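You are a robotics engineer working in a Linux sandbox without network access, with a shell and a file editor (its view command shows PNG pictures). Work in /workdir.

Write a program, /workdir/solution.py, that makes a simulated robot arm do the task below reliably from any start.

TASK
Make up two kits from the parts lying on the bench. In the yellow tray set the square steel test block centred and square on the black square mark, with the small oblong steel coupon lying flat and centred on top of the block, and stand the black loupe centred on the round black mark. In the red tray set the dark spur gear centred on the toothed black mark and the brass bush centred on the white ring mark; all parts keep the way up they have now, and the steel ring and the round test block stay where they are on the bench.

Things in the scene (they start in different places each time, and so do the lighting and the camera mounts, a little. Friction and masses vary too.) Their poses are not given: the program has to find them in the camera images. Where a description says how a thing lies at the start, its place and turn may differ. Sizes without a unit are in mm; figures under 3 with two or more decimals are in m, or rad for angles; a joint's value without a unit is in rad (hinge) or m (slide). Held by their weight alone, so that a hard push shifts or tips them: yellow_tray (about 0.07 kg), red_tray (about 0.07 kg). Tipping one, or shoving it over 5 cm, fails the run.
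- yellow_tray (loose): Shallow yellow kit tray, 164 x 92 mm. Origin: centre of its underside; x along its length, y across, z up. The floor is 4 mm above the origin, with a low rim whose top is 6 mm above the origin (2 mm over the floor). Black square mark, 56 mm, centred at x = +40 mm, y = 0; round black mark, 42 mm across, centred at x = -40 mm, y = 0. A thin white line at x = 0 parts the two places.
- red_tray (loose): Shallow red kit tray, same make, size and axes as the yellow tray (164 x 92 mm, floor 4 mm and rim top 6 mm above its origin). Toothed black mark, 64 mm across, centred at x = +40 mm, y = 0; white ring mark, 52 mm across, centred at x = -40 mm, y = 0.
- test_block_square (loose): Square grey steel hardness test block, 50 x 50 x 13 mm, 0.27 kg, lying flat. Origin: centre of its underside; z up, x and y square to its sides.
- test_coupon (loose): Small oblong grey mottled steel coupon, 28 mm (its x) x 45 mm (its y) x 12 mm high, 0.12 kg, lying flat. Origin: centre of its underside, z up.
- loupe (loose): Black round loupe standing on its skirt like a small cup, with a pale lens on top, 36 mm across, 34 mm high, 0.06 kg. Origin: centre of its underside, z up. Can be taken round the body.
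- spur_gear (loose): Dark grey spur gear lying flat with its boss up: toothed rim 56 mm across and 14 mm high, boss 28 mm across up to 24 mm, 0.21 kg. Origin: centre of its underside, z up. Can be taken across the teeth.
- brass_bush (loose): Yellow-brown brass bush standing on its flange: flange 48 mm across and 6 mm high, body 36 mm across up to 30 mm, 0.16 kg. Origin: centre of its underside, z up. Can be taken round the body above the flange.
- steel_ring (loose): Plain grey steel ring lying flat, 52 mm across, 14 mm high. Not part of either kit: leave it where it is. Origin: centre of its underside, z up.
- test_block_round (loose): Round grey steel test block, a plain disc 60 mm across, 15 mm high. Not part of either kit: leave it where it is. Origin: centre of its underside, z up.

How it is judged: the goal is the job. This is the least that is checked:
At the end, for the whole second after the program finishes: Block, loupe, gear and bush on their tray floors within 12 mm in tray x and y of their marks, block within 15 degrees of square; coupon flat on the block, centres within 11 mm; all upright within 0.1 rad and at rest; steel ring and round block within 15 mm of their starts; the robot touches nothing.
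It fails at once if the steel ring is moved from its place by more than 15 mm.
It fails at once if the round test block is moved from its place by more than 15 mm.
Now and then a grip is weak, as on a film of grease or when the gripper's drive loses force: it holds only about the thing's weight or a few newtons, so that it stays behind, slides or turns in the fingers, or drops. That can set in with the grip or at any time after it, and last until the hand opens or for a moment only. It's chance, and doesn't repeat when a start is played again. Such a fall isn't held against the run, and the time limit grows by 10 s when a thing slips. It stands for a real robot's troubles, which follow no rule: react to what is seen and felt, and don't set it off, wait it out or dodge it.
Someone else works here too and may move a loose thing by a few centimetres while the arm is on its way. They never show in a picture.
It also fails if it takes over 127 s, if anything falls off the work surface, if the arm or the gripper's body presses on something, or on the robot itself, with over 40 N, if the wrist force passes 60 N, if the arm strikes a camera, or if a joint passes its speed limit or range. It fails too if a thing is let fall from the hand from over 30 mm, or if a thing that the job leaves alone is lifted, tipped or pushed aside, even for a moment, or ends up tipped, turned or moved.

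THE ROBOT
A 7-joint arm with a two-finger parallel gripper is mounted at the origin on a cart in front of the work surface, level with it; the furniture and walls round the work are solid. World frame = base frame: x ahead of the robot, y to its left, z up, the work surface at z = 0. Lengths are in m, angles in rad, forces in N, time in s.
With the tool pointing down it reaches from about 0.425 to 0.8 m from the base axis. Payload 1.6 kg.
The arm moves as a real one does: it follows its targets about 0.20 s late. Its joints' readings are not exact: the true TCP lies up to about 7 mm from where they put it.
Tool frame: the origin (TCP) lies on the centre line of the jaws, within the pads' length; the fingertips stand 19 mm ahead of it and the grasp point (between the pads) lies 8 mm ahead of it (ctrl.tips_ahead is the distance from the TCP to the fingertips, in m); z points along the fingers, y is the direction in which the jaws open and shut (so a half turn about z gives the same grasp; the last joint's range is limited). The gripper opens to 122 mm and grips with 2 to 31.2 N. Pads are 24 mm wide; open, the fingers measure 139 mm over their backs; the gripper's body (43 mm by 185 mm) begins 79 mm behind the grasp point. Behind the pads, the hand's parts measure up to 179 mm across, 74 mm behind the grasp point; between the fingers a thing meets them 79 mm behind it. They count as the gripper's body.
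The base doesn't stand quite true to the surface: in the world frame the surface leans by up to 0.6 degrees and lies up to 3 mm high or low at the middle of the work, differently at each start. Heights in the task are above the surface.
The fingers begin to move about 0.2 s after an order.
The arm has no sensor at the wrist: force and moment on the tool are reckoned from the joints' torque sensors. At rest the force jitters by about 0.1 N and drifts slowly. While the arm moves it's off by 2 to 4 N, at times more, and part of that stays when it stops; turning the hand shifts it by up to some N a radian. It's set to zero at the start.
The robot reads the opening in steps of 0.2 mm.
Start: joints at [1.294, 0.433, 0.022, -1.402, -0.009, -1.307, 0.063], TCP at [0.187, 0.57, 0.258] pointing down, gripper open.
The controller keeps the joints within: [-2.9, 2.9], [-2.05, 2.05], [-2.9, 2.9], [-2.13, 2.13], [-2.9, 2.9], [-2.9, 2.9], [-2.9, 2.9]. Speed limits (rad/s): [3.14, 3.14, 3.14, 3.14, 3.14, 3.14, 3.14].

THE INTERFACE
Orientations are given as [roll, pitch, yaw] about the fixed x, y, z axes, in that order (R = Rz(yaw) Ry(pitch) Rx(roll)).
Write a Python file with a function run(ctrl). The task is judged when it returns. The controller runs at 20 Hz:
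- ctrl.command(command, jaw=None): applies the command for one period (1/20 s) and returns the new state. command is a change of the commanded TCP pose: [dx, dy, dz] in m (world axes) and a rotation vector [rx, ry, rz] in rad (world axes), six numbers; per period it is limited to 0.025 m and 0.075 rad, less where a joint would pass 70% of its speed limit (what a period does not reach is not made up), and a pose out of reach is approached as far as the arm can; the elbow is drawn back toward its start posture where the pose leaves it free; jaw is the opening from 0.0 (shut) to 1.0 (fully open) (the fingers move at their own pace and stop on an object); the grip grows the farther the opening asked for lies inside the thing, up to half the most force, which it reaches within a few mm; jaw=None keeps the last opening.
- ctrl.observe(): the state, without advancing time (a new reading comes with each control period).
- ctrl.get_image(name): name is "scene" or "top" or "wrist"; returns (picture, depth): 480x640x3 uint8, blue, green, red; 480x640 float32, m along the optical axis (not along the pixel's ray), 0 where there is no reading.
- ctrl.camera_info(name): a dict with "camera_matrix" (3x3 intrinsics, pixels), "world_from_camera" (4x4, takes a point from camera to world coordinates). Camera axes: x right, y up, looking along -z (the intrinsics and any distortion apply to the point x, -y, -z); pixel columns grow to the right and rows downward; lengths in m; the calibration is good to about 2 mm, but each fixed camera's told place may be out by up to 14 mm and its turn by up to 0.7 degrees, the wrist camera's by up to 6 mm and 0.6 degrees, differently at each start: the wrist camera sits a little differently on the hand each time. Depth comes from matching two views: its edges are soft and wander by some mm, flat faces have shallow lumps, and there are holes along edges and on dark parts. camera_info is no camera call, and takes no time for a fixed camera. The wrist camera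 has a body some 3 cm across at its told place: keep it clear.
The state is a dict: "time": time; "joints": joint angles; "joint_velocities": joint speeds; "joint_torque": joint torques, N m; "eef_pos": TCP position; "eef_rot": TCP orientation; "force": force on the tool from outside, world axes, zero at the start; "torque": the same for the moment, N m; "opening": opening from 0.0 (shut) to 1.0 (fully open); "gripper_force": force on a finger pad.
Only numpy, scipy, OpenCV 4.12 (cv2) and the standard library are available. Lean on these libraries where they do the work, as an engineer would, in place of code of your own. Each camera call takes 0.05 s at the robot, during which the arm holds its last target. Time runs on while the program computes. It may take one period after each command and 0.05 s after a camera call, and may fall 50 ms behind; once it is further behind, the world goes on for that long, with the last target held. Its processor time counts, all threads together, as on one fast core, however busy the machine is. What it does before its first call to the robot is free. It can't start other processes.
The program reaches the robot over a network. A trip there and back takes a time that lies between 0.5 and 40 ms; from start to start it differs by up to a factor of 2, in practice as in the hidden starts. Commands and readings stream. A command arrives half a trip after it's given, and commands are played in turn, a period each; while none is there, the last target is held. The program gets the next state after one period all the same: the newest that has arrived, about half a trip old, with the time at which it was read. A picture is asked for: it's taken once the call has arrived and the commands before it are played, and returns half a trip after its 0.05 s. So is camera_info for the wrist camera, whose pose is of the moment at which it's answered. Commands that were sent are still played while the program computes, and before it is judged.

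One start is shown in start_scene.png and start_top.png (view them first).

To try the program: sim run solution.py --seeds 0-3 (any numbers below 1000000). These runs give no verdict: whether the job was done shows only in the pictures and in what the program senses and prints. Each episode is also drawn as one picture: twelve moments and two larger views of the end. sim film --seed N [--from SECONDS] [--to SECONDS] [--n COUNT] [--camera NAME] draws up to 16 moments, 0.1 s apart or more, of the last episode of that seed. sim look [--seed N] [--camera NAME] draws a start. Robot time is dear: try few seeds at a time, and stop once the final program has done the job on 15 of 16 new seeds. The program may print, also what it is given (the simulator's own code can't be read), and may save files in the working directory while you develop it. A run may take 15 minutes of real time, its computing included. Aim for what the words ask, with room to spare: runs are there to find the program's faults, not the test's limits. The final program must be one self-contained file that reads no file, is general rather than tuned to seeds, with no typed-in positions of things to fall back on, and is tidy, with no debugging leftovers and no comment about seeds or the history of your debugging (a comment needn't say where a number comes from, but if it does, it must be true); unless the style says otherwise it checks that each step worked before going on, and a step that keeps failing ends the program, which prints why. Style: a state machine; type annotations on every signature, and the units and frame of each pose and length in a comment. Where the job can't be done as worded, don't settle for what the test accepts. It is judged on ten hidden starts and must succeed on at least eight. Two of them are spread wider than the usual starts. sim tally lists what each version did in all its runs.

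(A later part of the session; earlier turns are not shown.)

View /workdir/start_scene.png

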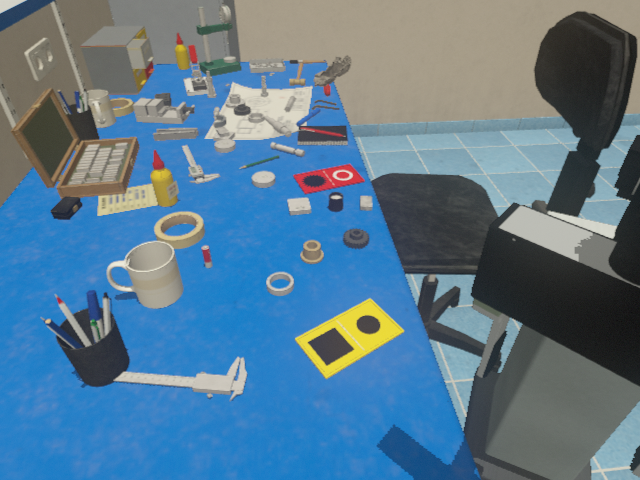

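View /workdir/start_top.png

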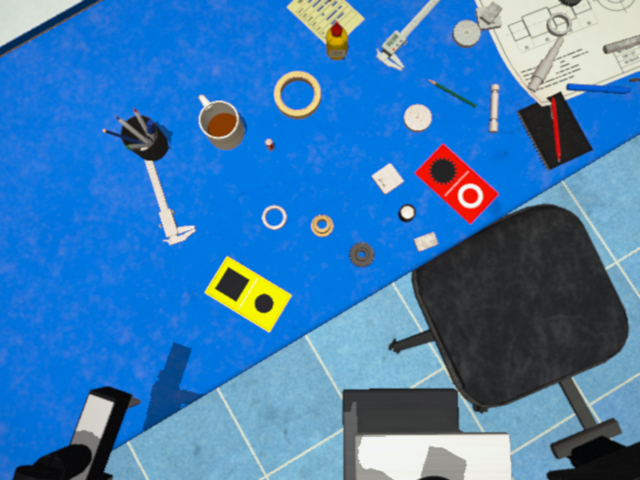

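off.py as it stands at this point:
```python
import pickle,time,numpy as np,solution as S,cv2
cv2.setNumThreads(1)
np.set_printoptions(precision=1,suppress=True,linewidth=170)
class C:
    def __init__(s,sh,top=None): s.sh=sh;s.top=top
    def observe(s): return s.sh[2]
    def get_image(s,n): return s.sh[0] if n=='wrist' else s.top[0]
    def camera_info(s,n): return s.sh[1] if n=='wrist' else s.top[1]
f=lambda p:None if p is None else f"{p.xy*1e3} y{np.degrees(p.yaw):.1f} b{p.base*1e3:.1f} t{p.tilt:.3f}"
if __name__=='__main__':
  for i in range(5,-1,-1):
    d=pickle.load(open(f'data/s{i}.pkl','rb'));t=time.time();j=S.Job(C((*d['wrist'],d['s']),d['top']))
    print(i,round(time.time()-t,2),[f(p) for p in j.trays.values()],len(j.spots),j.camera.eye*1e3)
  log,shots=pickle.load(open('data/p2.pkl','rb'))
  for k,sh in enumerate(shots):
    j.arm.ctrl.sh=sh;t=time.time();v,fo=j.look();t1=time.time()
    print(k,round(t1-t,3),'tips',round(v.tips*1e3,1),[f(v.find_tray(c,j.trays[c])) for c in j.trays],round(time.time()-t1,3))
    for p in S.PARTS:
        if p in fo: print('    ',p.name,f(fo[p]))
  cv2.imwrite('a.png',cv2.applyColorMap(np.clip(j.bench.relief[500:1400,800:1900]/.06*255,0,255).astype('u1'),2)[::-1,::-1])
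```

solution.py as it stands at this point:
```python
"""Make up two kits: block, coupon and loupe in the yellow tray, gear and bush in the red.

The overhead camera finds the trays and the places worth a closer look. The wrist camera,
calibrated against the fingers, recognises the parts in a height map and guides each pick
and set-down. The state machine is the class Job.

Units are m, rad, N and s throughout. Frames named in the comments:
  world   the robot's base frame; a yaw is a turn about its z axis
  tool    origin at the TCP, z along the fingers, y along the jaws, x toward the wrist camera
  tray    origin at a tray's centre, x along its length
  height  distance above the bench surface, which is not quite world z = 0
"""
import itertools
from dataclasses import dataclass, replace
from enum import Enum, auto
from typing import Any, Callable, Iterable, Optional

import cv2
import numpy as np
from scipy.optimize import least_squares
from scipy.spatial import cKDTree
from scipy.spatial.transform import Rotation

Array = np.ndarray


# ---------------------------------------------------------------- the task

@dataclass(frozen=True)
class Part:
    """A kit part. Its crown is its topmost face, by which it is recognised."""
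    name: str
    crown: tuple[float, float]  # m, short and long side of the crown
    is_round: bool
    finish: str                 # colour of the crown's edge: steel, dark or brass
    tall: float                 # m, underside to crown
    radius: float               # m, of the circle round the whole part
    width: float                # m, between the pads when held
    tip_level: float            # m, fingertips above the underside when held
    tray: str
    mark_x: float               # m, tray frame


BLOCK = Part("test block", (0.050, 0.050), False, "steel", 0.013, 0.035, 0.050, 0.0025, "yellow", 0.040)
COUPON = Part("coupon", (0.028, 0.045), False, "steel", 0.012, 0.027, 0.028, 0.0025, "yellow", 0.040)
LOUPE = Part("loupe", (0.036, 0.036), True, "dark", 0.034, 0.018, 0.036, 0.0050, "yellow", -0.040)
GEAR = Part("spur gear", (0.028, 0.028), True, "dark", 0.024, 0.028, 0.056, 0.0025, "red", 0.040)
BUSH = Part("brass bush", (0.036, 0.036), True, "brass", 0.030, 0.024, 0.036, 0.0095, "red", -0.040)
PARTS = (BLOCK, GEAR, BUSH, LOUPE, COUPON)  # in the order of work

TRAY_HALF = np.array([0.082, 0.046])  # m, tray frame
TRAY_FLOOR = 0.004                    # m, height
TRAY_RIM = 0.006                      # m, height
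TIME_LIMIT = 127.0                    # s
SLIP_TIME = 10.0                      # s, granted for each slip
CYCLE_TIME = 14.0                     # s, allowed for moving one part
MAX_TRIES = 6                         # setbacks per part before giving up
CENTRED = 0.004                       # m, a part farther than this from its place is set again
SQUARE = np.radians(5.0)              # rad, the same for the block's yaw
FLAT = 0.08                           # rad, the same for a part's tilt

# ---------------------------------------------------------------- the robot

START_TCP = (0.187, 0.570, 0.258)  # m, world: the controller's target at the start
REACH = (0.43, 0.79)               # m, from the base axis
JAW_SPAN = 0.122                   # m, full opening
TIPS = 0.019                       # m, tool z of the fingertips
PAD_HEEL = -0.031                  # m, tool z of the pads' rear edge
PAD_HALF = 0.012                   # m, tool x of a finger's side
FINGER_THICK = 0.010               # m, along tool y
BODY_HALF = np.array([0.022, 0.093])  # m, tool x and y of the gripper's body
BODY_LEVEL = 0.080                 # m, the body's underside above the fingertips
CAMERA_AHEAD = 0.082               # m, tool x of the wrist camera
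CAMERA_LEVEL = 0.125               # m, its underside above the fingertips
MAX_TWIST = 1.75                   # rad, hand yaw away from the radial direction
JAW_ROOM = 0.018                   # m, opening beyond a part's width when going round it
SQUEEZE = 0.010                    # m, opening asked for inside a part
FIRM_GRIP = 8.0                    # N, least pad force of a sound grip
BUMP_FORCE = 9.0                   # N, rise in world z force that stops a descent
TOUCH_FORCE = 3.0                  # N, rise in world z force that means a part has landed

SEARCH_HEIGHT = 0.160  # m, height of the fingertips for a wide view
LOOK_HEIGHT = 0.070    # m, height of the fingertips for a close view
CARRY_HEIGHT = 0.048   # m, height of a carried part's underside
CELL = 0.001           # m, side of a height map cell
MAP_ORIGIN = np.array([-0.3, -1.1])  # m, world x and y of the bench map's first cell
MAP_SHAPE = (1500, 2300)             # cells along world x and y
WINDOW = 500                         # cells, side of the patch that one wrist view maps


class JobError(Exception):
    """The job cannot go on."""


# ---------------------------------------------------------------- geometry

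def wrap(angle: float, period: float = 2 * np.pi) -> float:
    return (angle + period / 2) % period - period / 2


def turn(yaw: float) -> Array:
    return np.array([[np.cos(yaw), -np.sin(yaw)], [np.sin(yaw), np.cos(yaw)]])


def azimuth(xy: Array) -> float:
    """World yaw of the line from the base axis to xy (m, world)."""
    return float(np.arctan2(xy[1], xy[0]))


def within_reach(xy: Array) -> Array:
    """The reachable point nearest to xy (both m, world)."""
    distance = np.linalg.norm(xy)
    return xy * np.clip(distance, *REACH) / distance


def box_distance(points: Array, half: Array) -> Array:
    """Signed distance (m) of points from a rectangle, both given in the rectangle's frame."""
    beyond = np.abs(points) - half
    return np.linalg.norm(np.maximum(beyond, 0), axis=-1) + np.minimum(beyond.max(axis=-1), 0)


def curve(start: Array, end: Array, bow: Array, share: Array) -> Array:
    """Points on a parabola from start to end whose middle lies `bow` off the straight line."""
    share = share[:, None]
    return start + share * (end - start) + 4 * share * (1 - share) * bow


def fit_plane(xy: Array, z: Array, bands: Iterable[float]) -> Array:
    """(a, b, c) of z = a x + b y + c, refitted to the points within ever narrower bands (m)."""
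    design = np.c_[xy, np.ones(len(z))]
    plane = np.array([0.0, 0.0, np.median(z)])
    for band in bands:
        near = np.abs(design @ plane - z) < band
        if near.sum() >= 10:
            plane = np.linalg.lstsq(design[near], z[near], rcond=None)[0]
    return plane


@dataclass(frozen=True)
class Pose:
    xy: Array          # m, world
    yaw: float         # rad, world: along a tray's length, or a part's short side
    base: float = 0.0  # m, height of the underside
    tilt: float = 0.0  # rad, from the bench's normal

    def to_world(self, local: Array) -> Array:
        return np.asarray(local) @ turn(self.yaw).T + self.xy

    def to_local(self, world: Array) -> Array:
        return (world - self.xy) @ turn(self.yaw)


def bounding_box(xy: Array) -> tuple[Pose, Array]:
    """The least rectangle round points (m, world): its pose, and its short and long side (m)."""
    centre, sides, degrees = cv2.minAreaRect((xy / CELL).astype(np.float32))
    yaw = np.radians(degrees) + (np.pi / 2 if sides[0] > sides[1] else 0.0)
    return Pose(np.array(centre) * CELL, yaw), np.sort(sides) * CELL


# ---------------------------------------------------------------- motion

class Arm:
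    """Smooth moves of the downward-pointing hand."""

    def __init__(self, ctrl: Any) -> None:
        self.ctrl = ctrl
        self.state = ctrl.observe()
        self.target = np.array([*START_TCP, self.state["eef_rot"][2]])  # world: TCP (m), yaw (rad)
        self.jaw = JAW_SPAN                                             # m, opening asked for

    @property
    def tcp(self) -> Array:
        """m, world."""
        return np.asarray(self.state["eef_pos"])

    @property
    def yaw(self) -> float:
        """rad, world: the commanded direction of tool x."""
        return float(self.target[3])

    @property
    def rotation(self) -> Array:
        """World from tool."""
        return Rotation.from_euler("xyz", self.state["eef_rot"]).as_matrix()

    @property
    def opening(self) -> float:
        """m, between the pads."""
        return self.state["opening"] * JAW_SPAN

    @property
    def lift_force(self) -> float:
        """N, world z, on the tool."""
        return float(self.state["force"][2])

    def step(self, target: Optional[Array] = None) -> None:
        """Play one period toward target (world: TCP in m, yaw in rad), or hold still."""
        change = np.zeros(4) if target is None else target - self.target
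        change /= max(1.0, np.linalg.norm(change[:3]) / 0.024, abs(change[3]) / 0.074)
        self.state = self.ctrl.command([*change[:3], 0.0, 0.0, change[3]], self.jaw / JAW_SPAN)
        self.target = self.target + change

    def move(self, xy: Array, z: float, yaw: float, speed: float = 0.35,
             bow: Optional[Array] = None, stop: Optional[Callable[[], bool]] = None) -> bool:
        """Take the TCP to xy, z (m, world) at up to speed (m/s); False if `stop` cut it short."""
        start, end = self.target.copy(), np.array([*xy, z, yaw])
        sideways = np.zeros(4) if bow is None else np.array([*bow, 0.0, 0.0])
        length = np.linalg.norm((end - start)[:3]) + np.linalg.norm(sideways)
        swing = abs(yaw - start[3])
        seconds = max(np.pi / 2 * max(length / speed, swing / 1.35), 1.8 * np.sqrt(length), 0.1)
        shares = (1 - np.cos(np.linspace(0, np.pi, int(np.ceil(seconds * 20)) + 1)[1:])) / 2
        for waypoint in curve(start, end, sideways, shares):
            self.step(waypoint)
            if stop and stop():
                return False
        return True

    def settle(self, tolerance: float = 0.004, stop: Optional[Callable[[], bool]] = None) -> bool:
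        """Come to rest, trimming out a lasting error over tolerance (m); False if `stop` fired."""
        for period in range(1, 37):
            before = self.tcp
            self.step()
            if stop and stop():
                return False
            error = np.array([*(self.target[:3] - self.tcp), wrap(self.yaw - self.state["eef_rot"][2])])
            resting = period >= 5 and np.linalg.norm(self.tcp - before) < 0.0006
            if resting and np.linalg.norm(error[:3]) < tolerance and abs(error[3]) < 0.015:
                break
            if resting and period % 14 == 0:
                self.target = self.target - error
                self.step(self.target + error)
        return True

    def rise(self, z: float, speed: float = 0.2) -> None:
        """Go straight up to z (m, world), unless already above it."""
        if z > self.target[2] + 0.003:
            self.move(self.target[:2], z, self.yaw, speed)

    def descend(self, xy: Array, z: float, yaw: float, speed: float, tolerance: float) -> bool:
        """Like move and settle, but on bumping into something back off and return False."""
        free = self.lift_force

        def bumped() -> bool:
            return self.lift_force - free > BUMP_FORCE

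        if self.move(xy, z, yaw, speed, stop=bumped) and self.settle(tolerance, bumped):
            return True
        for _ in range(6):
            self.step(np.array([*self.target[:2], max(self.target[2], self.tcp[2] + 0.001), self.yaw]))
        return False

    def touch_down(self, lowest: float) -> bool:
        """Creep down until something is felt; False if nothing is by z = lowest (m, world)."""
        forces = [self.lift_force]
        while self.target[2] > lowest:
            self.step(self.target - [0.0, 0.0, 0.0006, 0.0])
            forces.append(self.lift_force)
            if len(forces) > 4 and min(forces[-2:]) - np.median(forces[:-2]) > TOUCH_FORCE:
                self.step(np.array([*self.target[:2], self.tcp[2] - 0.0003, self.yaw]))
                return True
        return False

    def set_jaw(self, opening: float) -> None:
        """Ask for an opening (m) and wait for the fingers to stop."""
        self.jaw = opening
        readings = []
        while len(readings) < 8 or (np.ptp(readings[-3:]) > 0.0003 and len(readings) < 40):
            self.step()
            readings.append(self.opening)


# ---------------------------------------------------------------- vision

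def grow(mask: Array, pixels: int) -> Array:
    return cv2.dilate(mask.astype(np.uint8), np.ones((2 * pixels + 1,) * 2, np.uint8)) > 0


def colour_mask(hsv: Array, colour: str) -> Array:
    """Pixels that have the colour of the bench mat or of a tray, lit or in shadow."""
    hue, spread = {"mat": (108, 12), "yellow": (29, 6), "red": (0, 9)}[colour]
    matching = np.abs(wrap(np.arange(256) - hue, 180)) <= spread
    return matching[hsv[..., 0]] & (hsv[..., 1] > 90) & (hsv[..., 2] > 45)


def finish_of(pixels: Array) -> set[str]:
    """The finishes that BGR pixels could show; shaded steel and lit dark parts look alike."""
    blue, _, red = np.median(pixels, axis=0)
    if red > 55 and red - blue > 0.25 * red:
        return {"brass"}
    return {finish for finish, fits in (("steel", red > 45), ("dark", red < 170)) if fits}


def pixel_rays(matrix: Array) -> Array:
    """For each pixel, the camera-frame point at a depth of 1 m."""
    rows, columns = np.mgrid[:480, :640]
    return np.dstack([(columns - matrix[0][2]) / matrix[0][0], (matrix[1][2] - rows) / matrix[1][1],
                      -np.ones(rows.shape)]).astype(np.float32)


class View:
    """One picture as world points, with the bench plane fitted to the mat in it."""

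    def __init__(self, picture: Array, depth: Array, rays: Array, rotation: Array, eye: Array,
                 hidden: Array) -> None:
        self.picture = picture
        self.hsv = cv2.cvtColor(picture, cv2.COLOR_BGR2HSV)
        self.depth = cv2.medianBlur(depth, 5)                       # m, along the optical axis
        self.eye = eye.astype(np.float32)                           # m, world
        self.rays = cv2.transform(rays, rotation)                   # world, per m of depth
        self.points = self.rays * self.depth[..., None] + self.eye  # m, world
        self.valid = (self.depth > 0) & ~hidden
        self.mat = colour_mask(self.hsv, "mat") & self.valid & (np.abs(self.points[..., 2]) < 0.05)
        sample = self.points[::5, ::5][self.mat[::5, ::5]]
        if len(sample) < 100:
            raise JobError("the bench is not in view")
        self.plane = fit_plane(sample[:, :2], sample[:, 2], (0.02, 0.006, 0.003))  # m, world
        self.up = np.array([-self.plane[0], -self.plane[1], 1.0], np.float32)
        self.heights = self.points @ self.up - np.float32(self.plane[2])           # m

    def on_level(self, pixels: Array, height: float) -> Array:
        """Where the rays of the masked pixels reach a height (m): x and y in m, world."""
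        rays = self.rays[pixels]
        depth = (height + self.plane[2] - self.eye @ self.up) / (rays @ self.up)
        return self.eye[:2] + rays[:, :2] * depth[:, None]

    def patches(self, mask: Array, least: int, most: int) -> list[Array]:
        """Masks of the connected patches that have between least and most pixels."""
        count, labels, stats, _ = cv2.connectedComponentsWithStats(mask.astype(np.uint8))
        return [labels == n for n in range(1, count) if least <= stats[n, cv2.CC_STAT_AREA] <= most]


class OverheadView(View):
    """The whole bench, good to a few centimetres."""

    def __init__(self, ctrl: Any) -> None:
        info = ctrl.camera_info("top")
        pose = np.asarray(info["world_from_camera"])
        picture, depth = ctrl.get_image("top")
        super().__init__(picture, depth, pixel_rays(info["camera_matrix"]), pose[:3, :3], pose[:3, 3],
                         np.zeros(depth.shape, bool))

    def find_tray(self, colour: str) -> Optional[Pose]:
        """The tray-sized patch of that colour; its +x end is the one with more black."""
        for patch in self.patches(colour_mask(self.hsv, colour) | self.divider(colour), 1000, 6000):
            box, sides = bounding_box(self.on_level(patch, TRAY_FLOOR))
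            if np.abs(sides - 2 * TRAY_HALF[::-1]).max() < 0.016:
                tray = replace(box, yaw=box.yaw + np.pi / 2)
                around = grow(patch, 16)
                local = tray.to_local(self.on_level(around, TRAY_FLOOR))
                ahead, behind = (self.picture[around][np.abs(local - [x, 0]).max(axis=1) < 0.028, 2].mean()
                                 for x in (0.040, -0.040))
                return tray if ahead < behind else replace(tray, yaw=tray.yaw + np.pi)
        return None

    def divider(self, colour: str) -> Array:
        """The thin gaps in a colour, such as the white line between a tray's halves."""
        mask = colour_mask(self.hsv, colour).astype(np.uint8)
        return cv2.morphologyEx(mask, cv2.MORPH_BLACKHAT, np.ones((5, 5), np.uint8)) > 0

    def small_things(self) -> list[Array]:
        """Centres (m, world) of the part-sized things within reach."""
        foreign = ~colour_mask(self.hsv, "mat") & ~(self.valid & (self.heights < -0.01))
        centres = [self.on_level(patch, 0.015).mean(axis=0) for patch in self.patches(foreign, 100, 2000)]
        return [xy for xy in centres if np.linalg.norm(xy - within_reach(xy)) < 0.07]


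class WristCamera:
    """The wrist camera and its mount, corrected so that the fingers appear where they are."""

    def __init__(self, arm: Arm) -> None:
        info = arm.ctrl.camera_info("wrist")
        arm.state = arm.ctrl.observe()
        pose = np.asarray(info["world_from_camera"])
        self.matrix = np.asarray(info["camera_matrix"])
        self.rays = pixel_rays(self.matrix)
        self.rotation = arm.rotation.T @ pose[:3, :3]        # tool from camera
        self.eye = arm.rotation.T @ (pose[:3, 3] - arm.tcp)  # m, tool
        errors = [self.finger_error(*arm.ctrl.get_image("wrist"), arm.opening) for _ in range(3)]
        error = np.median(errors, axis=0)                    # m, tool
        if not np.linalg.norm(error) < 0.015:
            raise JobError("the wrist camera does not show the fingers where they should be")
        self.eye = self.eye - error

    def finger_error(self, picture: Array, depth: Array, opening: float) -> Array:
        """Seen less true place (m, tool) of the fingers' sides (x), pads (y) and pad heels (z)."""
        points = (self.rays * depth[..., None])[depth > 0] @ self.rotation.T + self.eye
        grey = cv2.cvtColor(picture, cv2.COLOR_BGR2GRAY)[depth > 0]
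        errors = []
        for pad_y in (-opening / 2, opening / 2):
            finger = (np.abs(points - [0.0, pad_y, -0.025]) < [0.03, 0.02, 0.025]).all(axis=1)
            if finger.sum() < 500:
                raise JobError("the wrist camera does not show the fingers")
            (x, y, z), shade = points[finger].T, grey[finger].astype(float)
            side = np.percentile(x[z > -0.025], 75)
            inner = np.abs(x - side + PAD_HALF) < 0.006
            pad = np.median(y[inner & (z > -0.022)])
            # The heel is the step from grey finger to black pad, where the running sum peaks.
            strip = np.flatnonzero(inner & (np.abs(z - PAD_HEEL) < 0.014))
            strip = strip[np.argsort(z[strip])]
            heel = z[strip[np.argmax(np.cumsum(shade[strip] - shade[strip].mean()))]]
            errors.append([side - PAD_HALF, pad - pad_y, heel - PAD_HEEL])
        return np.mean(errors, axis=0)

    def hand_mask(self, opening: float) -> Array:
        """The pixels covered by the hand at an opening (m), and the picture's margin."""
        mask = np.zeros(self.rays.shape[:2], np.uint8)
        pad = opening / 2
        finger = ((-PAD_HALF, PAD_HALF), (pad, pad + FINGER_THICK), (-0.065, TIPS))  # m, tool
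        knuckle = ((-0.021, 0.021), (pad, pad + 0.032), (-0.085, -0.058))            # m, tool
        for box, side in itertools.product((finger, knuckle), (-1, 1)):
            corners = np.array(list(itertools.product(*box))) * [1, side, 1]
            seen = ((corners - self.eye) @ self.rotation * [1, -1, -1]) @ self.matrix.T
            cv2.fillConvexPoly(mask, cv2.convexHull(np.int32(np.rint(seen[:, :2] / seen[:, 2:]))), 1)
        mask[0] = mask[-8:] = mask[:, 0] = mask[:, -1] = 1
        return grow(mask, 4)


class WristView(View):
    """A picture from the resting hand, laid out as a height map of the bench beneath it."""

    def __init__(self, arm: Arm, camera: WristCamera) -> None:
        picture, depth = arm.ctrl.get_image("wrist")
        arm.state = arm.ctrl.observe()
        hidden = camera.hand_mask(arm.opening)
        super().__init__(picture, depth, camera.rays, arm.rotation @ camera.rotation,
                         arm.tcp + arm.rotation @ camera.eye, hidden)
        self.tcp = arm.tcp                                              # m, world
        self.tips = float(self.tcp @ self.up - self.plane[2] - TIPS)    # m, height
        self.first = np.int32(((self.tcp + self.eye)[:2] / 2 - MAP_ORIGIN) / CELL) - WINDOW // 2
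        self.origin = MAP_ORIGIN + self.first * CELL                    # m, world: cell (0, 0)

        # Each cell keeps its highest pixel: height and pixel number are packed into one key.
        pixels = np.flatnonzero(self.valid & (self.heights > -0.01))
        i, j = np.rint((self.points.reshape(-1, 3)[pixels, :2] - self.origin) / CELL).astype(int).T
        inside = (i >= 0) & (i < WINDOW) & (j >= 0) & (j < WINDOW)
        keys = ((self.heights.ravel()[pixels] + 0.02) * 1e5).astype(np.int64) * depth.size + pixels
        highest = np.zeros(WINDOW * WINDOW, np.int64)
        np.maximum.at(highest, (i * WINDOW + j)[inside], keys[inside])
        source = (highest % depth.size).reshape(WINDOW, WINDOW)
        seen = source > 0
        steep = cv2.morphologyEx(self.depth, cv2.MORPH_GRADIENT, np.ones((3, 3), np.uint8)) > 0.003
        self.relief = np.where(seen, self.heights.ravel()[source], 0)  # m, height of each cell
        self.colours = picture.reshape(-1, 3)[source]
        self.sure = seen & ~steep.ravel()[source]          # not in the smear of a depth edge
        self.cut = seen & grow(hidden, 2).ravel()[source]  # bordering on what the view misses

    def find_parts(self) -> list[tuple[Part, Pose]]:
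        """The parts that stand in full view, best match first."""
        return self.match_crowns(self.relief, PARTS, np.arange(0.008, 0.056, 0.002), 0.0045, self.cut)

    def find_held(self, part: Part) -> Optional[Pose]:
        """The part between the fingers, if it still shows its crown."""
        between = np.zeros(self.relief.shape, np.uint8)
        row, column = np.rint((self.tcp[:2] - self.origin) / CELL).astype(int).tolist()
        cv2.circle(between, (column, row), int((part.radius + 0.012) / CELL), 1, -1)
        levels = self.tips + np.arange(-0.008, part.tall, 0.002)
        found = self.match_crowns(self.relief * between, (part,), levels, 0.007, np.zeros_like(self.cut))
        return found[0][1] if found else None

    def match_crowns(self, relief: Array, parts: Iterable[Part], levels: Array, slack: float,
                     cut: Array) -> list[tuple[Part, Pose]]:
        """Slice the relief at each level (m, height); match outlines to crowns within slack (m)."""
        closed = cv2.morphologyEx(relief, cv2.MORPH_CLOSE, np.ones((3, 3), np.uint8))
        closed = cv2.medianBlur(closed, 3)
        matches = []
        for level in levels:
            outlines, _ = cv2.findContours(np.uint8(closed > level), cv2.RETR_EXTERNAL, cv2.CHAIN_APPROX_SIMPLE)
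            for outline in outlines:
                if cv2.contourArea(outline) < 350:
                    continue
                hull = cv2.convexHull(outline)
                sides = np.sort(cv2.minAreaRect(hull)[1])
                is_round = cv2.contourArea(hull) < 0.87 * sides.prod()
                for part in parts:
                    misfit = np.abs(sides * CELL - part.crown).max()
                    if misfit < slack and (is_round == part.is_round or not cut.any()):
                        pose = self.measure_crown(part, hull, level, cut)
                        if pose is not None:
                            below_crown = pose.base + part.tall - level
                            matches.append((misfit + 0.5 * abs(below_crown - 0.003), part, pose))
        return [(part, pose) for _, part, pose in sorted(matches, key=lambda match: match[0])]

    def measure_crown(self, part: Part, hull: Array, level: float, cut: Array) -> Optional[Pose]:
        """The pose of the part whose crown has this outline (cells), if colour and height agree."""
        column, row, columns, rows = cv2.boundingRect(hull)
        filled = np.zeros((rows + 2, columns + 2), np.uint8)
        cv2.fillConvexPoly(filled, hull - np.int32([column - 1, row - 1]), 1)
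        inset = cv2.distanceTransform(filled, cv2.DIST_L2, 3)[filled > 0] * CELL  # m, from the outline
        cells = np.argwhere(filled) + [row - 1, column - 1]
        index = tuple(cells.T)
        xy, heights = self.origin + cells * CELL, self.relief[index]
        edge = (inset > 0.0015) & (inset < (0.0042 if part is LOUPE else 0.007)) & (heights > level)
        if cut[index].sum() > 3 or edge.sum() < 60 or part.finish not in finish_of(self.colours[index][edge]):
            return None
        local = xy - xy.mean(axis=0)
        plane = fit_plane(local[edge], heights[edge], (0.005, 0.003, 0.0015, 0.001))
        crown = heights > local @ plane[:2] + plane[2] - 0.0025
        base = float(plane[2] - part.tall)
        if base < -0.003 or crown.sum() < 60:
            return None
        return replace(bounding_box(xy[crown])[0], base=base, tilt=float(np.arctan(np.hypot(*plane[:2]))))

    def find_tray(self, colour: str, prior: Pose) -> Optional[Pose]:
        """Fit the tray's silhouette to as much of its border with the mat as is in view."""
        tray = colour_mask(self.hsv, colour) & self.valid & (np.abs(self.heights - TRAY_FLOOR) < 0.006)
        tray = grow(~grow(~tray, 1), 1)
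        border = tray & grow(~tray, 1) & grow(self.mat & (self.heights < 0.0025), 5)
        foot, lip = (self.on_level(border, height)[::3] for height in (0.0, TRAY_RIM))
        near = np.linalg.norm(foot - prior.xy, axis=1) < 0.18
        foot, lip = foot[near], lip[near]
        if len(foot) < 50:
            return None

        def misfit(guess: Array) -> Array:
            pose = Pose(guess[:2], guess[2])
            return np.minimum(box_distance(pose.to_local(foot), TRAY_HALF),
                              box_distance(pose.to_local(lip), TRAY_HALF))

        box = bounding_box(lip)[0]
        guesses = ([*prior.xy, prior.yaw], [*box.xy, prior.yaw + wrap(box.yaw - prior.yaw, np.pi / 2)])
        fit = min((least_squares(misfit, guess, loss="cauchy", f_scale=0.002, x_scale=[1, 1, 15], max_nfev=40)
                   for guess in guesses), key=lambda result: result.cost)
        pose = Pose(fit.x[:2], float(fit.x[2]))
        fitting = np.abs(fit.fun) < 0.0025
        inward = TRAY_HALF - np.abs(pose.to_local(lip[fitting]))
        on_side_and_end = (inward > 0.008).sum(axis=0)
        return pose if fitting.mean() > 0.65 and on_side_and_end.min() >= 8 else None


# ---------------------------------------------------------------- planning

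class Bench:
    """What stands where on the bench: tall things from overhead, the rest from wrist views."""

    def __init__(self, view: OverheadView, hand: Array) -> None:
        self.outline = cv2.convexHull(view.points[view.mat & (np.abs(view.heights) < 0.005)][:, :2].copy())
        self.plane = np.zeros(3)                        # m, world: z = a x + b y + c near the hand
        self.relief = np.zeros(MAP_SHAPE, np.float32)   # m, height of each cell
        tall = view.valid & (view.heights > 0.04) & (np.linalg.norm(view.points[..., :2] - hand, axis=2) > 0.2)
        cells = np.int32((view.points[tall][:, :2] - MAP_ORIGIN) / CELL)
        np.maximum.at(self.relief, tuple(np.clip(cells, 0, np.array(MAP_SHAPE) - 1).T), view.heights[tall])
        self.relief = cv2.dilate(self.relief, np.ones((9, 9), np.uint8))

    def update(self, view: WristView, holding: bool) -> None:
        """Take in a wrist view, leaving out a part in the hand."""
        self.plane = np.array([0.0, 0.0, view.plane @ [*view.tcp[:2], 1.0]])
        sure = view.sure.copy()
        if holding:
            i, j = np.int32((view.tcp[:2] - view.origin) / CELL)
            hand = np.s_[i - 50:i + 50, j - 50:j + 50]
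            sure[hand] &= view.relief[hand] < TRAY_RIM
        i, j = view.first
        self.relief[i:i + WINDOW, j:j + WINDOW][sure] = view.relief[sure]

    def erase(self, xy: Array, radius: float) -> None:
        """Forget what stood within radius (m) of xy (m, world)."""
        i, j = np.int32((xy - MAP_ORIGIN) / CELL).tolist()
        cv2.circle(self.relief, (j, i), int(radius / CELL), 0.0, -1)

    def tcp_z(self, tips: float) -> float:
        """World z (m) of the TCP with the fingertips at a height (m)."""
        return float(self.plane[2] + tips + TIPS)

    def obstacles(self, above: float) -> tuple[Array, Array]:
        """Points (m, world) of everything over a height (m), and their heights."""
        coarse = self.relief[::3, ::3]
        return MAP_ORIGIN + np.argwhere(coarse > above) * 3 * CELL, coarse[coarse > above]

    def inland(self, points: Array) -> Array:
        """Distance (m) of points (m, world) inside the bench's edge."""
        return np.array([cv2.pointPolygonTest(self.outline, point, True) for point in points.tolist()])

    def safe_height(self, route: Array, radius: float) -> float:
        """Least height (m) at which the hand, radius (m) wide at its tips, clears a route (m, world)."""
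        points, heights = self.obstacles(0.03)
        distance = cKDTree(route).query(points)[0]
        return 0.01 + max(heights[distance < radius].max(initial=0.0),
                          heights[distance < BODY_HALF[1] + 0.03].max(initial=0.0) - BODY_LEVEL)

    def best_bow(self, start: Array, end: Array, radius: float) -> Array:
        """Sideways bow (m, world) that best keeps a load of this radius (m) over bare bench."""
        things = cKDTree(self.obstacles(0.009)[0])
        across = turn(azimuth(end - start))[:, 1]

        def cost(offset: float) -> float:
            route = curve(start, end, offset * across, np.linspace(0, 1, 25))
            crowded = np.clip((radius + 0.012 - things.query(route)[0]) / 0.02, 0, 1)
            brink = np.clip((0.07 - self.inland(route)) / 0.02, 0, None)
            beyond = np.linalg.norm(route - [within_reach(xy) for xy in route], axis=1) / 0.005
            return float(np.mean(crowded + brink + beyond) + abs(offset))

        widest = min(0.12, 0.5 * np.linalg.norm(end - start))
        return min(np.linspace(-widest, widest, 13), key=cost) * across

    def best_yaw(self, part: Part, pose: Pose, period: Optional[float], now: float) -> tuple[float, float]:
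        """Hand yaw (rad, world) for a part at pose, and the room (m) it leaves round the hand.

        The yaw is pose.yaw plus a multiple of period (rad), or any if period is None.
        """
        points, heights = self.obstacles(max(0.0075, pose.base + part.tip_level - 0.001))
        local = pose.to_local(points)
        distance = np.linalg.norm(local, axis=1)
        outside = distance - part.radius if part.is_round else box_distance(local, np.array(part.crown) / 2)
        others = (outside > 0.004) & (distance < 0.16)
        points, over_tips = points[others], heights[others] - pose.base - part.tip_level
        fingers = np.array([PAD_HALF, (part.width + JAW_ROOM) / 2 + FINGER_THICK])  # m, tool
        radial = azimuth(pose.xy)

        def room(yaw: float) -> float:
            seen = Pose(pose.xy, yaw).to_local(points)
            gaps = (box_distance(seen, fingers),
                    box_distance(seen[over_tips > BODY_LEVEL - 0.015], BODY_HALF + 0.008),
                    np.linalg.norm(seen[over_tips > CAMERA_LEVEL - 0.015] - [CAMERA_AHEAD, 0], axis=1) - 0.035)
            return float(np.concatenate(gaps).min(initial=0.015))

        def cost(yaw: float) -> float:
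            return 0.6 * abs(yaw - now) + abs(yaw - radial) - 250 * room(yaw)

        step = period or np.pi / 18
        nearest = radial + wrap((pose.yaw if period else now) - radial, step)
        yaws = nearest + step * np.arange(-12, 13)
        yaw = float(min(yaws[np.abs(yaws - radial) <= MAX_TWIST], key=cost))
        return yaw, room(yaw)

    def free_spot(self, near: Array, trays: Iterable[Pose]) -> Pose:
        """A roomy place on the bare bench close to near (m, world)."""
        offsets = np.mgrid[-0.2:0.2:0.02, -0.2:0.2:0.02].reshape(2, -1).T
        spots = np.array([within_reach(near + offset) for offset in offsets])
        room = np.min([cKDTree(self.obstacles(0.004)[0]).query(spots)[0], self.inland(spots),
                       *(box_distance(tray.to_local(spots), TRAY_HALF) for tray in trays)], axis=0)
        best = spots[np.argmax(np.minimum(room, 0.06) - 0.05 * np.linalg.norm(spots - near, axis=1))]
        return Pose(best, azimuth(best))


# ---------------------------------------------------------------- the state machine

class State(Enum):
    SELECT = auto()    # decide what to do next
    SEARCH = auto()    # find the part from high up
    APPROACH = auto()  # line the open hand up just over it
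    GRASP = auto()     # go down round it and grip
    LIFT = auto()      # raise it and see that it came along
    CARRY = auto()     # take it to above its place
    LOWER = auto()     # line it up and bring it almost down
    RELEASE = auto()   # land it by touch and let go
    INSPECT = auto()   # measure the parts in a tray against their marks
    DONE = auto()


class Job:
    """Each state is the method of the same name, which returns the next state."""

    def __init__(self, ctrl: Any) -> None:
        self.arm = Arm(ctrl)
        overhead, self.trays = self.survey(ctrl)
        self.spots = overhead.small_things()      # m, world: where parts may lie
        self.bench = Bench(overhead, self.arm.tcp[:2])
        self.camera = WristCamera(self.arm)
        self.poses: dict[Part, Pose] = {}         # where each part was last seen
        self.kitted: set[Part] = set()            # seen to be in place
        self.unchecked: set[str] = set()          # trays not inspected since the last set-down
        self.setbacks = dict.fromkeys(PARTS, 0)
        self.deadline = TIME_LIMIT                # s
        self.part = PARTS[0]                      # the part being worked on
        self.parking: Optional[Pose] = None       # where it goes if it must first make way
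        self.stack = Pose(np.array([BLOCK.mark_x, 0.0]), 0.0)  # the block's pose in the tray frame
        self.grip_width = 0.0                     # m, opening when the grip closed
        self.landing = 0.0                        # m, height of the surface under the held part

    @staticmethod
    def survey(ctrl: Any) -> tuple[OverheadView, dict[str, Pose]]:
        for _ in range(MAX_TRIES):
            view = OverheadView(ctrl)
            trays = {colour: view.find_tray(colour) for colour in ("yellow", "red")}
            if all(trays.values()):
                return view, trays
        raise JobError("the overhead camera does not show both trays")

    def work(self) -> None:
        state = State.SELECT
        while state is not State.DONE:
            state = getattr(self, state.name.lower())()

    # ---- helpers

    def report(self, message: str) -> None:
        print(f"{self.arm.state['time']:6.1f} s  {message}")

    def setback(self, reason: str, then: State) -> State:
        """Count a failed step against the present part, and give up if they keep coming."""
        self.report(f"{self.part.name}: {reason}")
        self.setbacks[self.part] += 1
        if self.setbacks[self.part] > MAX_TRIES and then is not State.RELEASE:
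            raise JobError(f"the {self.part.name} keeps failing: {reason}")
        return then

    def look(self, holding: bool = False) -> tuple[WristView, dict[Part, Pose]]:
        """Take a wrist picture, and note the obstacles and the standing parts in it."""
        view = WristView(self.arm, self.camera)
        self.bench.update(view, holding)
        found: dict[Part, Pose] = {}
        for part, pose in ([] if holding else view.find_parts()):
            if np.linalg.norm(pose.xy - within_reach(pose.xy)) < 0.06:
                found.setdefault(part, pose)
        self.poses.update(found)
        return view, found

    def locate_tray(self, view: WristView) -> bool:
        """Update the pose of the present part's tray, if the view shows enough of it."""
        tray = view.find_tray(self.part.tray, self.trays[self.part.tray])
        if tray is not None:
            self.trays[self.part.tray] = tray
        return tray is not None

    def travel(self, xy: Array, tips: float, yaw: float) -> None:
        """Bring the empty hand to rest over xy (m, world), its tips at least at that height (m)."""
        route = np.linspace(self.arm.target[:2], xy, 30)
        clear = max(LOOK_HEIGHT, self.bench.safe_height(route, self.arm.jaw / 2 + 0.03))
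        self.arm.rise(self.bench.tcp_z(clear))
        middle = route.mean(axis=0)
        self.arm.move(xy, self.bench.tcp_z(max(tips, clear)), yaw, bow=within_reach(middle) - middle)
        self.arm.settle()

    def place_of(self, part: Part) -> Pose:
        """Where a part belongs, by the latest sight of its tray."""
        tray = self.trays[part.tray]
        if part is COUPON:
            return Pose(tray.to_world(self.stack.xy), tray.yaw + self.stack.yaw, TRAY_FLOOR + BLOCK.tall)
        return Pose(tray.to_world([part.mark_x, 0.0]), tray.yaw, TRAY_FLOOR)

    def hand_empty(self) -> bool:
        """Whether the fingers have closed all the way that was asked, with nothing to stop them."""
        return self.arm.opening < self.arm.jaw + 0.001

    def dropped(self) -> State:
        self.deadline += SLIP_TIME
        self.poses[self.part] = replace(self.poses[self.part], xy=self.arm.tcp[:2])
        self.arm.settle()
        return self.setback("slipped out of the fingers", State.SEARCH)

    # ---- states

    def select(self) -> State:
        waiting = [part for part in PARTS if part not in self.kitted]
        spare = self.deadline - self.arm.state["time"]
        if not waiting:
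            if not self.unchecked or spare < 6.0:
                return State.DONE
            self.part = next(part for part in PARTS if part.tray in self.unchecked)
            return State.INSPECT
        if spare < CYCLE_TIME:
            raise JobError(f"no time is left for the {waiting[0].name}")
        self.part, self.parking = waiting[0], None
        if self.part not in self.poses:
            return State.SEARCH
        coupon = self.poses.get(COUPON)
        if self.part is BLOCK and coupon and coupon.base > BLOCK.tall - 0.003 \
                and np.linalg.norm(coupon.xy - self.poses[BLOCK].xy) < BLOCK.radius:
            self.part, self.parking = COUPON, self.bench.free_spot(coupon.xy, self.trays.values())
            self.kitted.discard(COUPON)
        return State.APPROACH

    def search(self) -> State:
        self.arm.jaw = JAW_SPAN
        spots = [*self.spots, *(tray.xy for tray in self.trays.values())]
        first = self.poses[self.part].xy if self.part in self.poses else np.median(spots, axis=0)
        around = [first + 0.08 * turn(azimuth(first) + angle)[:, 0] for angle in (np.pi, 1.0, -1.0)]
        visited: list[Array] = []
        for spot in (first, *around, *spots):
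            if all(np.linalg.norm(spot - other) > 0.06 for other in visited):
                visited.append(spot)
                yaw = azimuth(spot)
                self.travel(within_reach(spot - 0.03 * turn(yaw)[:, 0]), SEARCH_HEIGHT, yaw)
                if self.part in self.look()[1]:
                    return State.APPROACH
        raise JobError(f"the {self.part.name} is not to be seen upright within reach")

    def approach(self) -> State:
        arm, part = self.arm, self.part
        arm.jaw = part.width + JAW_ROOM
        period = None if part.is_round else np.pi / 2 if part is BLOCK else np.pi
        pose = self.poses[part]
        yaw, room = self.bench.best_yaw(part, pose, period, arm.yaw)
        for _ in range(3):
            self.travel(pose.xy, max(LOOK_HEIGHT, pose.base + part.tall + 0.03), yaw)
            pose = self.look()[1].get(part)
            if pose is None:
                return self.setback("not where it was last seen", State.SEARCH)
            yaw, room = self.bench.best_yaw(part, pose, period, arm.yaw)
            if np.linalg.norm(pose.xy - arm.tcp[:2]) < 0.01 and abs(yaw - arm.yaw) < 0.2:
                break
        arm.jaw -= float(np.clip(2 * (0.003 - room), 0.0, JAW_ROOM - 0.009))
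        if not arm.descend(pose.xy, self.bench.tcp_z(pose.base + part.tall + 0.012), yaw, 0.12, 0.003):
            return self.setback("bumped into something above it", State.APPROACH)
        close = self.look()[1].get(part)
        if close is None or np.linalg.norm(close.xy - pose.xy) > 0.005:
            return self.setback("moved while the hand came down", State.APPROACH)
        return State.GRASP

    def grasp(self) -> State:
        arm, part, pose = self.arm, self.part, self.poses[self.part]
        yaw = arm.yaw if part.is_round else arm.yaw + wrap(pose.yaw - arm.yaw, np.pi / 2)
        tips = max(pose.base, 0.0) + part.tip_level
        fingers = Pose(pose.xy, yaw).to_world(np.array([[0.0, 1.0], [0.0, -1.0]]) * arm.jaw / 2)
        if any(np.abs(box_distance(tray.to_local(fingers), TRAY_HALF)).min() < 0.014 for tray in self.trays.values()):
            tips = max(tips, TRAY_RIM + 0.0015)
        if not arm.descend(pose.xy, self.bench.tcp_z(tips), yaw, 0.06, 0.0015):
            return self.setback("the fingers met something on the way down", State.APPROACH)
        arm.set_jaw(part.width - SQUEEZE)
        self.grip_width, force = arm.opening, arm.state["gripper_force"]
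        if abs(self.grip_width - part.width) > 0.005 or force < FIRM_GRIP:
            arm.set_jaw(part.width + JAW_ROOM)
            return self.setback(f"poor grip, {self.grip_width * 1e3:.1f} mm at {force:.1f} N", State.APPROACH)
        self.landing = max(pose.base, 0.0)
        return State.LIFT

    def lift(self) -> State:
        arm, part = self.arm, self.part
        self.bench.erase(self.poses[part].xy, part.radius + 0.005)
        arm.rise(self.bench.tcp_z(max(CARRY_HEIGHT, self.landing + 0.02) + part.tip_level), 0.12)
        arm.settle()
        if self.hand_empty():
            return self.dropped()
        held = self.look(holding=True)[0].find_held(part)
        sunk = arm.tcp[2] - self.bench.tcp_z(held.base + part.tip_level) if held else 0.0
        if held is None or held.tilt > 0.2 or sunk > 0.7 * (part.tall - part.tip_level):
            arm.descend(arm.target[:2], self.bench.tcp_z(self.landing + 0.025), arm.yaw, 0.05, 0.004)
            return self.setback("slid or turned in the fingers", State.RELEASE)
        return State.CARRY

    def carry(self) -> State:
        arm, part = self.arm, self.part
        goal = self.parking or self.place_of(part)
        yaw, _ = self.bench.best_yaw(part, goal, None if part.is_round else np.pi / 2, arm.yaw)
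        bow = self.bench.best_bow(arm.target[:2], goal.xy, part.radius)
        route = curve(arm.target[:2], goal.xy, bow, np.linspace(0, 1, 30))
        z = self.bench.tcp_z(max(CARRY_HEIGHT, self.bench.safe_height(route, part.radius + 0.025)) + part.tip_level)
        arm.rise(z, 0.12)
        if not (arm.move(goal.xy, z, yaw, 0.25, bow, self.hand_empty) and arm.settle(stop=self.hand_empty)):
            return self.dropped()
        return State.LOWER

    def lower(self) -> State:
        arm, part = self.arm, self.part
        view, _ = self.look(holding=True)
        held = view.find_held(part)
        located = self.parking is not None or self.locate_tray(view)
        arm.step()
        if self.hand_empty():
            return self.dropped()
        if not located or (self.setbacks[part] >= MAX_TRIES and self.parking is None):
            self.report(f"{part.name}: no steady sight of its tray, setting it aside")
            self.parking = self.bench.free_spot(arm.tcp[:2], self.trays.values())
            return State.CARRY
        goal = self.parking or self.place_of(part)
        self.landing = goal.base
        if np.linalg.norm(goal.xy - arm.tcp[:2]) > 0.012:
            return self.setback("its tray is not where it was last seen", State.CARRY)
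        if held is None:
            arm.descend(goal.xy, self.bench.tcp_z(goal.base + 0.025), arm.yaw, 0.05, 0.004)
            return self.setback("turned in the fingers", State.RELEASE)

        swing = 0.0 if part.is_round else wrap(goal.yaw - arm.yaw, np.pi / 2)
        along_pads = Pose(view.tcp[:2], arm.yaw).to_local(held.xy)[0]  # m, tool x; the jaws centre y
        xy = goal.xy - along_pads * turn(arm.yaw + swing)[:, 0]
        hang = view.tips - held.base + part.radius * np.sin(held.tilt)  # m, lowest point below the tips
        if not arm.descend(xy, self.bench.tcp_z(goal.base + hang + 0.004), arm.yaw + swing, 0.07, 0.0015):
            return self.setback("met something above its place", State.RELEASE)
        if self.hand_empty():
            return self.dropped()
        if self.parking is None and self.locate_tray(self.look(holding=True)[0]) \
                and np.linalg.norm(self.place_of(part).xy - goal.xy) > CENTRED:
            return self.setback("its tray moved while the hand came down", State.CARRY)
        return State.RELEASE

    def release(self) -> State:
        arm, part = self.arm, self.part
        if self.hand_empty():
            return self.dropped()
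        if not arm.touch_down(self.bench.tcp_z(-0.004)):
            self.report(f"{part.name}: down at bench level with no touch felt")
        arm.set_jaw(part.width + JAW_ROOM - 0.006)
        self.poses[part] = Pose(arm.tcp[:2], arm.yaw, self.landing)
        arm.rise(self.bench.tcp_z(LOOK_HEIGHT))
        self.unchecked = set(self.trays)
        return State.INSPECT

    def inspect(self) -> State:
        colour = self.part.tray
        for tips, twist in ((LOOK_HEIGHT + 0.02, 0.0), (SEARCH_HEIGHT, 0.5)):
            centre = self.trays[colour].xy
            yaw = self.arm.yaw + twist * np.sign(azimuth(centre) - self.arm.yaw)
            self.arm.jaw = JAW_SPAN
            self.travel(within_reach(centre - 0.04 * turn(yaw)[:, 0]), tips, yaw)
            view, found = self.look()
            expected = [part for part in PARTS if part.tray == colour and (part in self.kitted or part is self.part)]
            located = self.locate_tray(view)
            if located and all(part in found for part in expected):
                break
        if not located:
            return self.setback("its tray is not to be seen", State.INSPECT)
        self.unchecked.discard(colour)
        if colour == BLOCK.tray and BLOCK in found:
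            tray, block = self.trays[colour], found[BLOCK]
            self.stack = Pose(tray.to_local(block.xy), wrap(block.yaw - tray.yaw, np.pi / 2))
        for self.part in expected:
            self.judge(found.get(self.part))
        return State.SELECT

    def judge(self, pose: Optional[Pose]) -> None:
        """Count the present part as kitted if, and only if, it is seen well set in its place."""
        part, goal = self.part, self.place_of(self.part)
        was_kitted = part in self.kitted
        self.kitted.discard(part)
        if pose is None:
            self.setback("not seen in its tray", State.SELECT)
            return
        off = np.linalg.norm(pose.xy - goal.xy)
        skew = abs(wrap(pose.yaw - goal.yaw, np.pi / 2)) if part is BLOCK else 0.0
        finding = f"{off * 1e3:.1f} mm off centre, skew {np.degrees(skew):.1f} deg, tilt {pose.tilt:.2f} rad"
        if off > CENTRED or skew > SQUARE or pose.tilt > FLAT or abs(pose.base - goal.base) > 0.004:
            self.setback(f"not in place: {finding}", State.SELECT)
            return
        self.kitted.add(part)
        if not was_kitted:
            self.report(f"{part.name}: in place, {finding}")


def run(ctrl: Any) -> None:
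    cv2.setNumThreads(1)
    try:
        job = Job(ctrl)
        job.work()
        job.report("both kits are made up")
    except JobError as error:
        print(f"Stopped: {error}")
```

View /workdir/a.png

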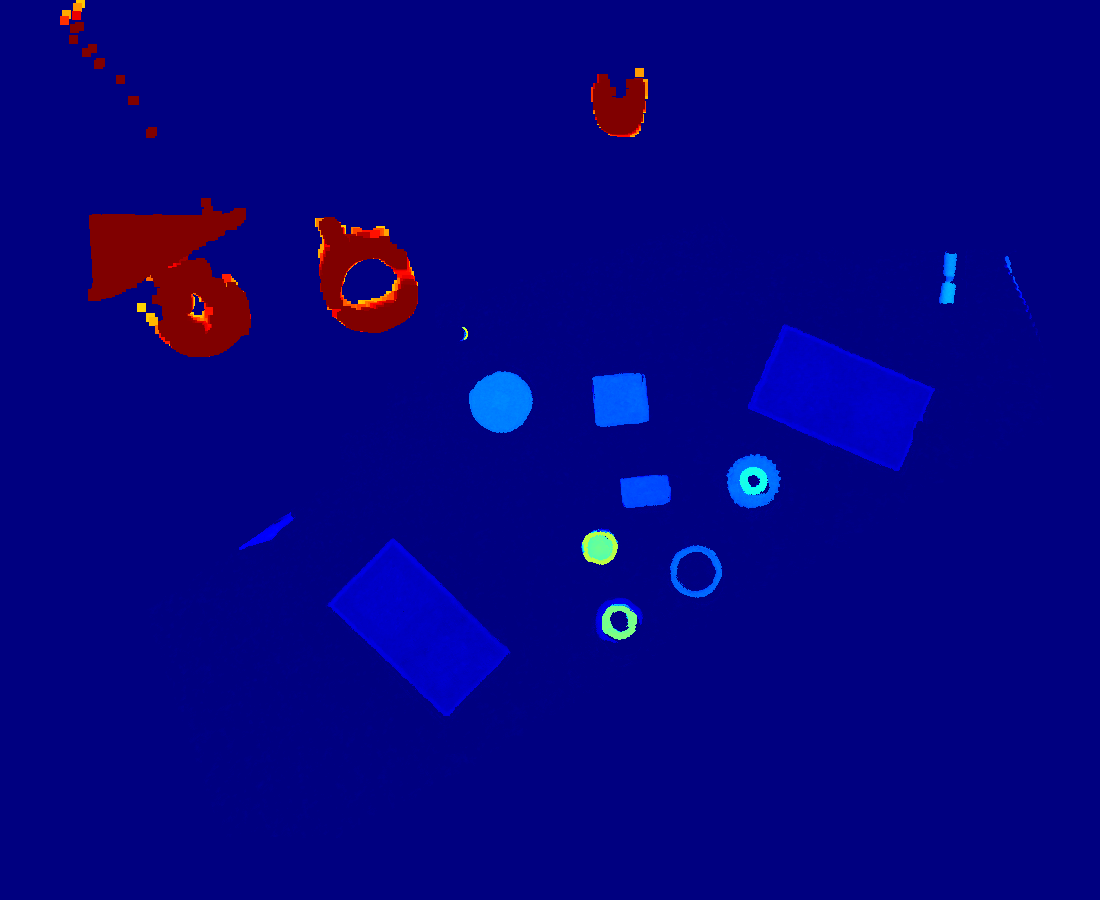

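```bash
cd /workdir; cat > ed.py <<'E'
def sub(*pairs):
    s=open('solution.py').read()
    for a,b in zip(pairs[::2],pairs[1::2]):
        assert s.count(a)==1,(s.count(a),a)
        s=s.replace(a,b)
    open('solution.py','w').write(s)
E
python3 - <<'E'
from ed import sub
sub('''        self.plane = np.zeros(3)                        # m, world: z = a x + b y + c near the hand
        self.relief = np.zeros(MAP_SHAPE, np.float32)   # m, height of each cell
        tall = view.valid & (view.heights > 0.04) & (np.linalg.norm(view.points[..., :2] - hand, axis=2) > 0.2)
        cells = np.int32((view.points[tall][:, :2] - MAP_ORIGIN) / CELL)
        np.maximum.at(self.relief, tuple(np.clip(cells, 0, np.array(MAP_SHAPE) - 1).T), view.heights[tall])
        self.relief = cv2.dilate(self.relief, np.ones((9, 9), np.uint8))
''','''        self.surface = 0.0                             # m, world z of the bench under the hand
        self.relief = np.zeros(MAP_SHAPE, np.float32)  # m, height of each cell
        tall = view.valid & (view.heights > TALL) & (view.heights < OVERHANG)
        tall &= np.linalg.norm(view.points[..., :2] - hand, axis=2) > 0.2
        self.tall_points, self.tall_heights = view.points[tall][:, :2], view.heights[tall]  # m, world; m
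''',
'self.plane = np.array([0.0, 0.0, view.plane @ [*view.tcp[:2], 1.0]])\n        sure = view.sure.copy()',
'self.surface = float(view.plane @ [*view.tcp[:2], 1.0])\n        sure = view.sure.copy() if holding else view.sure | ((view.relief > TALL) & ~view.cut)',
'return float(self.plane[2] + tips + TIPS)','return self.surface + tips + TIPS',
'''        return MAP_ORIGIN + np.argwhere(coarse > above) * 3 * CELL, coarse[coarse > above]
''','''        points = MAP_ORIGIN + np.argwhere(coarse > above) * 3 * CELL
        return np.r_[points, self.tall_points], np.r_[coarse[coarse > above], self.tall_heights]
''',
'CELL = 0.001 ','''TALL = 0.042           # m, height over which a thing is no kit part
OVERHANG = 0.25        # m, height over which a thing is a shelf that the hand works beneath
CELL = 0.001 ''',
'''        return self.match_crowns(self.relief, PARTS, np.arange(0.008, 0.056, 0.002), 0.0045, self.cut)
''','''        found = self.match_crowns(self.relief, PARTS, np.arange(0.008, 0.056, 0.002), held=False)
        return [(part, pose) for part, pose in found if self.has_hallmark(part, pose)]

    def has_hallmark(self, part: Part, pose: Pose) -> bool:
        """Tell the two dark round crowns apart: the gear has a rim below it, the loupe a pale lens."""
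        def ring(radius: float) -> tuple[Array, ...]:
            angles = np.linspace(0, 2 * np.pi, 24, endpoint=False)
            cells = (pose.xy + radius * np.c_[np.cos(angles), np.sin(angles)] - self.origin) / CELL
            return tuple(np.clip(np.rint(cells).astype(int), 0, WINDOW - 1).T)

        if part is GEAR:
            return abs(np.median(self.relief[ring(0.021)]) - pose.base - GEAR_RIM) < 0.003
        if part is LOUPE:
            return np.median(self.colours[ring(0.006)]) > 1.3 * np.median(self.colours[ring(0.016)])
        return True
''',
'(part,), levels, 0.007, np.zeros_like(self.cut))','(part,), levels, held=True)',
'''levels: Array, slack: float,
                     cut: Array) -> list[tuple[Part, Pose]]:
        """Slice the relief at each level (m, height); match outlines to crowns within slack (m)."""
''','''levels: Array,
                     held: bool) -> list[tuple[Part, Pose]]:
        """Slice the relief at each level (m, height) and match the outlines to the parts' crowns."""
        slack = 0.007 if held else 0.0045  # m; the fingers hide a little of a held part
''','or not cut.any()):','or held):','hull, level, cut)\n','hull, level, held)\n',
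'level: float, cut: Array)','level: float, held: bool)',
'''        if cut[index].sum() > 3 or edge.sum()''','''        cut_off = not held and self.cut[index].sum() > 3
        if cut_off or edge.sum()''',
'''
TRAY_HALF =''','''
GEAR_RIM = 0.014                      # m, the gear's underside to the top of its teeth
TRAY_HALF =''')
E
python3 off.py | grep -c '^    '
cat > tail.py <<'E'

import pickle as _p, traceback as _tb
_run=run
class _C:
    def __init__(s,c): s.c=c; s.log=[]; s.shots=[]; s.tag=''; s.info={}
    def observe(s): return s.c.observe()
    def camera_info(s,n):
        r=s.c.camera_info(n); s.info[n]=(r,s.c.observe()); return r
    def command(s,a,j=None):
        r=s.c.command(a,j); s.log.append((s.tag,s.job.arm.target.copy(),j,r)); return r
    def get_image(s,n):
        r=s.c.get_image(n); s.shots.append((s.tag,n,r,s.c.observe())); return r
def _wrap(n):
    f=getattr(Job,n)
    def g(self):
        c=self.arm.ctrl; c.job=self; c.tag=n+':'+self.part.name; return f(self)
    setattr(Job,n,g)
for _s in State:
    if _s is not State.DONE: _wrap(_s.name.lower())
def run(ctrl):
    c=_C(ctrl)
    try: _run(c)
    except Exception: _tb.print_exc(file=__import__('sys').stdout)
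    finally:
        n='data/r%05d.pkl'%(c.info['top'][0]['world_from_camera'][0][3]*1e5); print(n)
        _p.dump((c.log,c.shots,c.info),open(n,'wb'))
E
cat solution.py tail.py > dev.py; sim run dev.py --seeds 3-5
```

```text
31
seed 3: ran (111.09 s, 0.23 s of it while the program computed)
  peaks (forces smoothed over 0.04 s; joint_speed as a share of its limit): {'wrist_N': 22.01, 'joint_speed': 0.71}; upsets: ['test_block_square was moved 25 mm at 2.6 s']
  printed:
       6.1 s  test block: not where it was last seen
      12.8 s  test block: not where it was last seen
      35.1 s  test block: moved while the hand came down
      42.2 s  test block: not where it was last seen
      64.5 s  test block: moved while the hand came down
      87.2 s  test block: moved while the hand came down
     109.7 s  test block: bumped into something above it
    Stopped: the test block keeps failing: bumped into something above it
    data/r37013.pkl
seed 4: stopped at 12.53 s: the arm or the gripper's body pressed on something with over 40 N (12.53 s, 0.12 s of it while the program computed)
  peaks (forces smoothed over 0.04 s; joint_speed as a share of its limit): {'wrist_N': 42.61, 'joint_speed': 0.59}
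  printed:
       7.6 s  test block: not where it was last seen
    data/r38757.pkl
seed 5: ran (81.5 s, 0.18 s of it while the program computed)
  peaks (forces smoothed over 0.04 s; joint_speed as a share of its limit): {'wrist_N': 2.55, 'joint_speed': 0.7}
  printed:
      11.7 s  test block: not where it was last seen
      35.1 s  test block: moved while the hand came down
      42.4 s  test block: not where it was last seen
      57.3 s  test block: not where it was last seen
      65.0 s  test block: not where it was last seen
      71.9 s  test block: not where it was last seen
      80.1 s  test block: not where it was last seen
    Stopped: the test block keeps failing: not where it was last seen
    data/r35699.pkl
seed 3 drawn, picture: /workdir/pics/film_10_3.png
seed 4 drawn, picture: /workdir/pics/film_10_4.png
seed 5 drawn, picture: /workdir/pics/film_10_5.png
3 run
```

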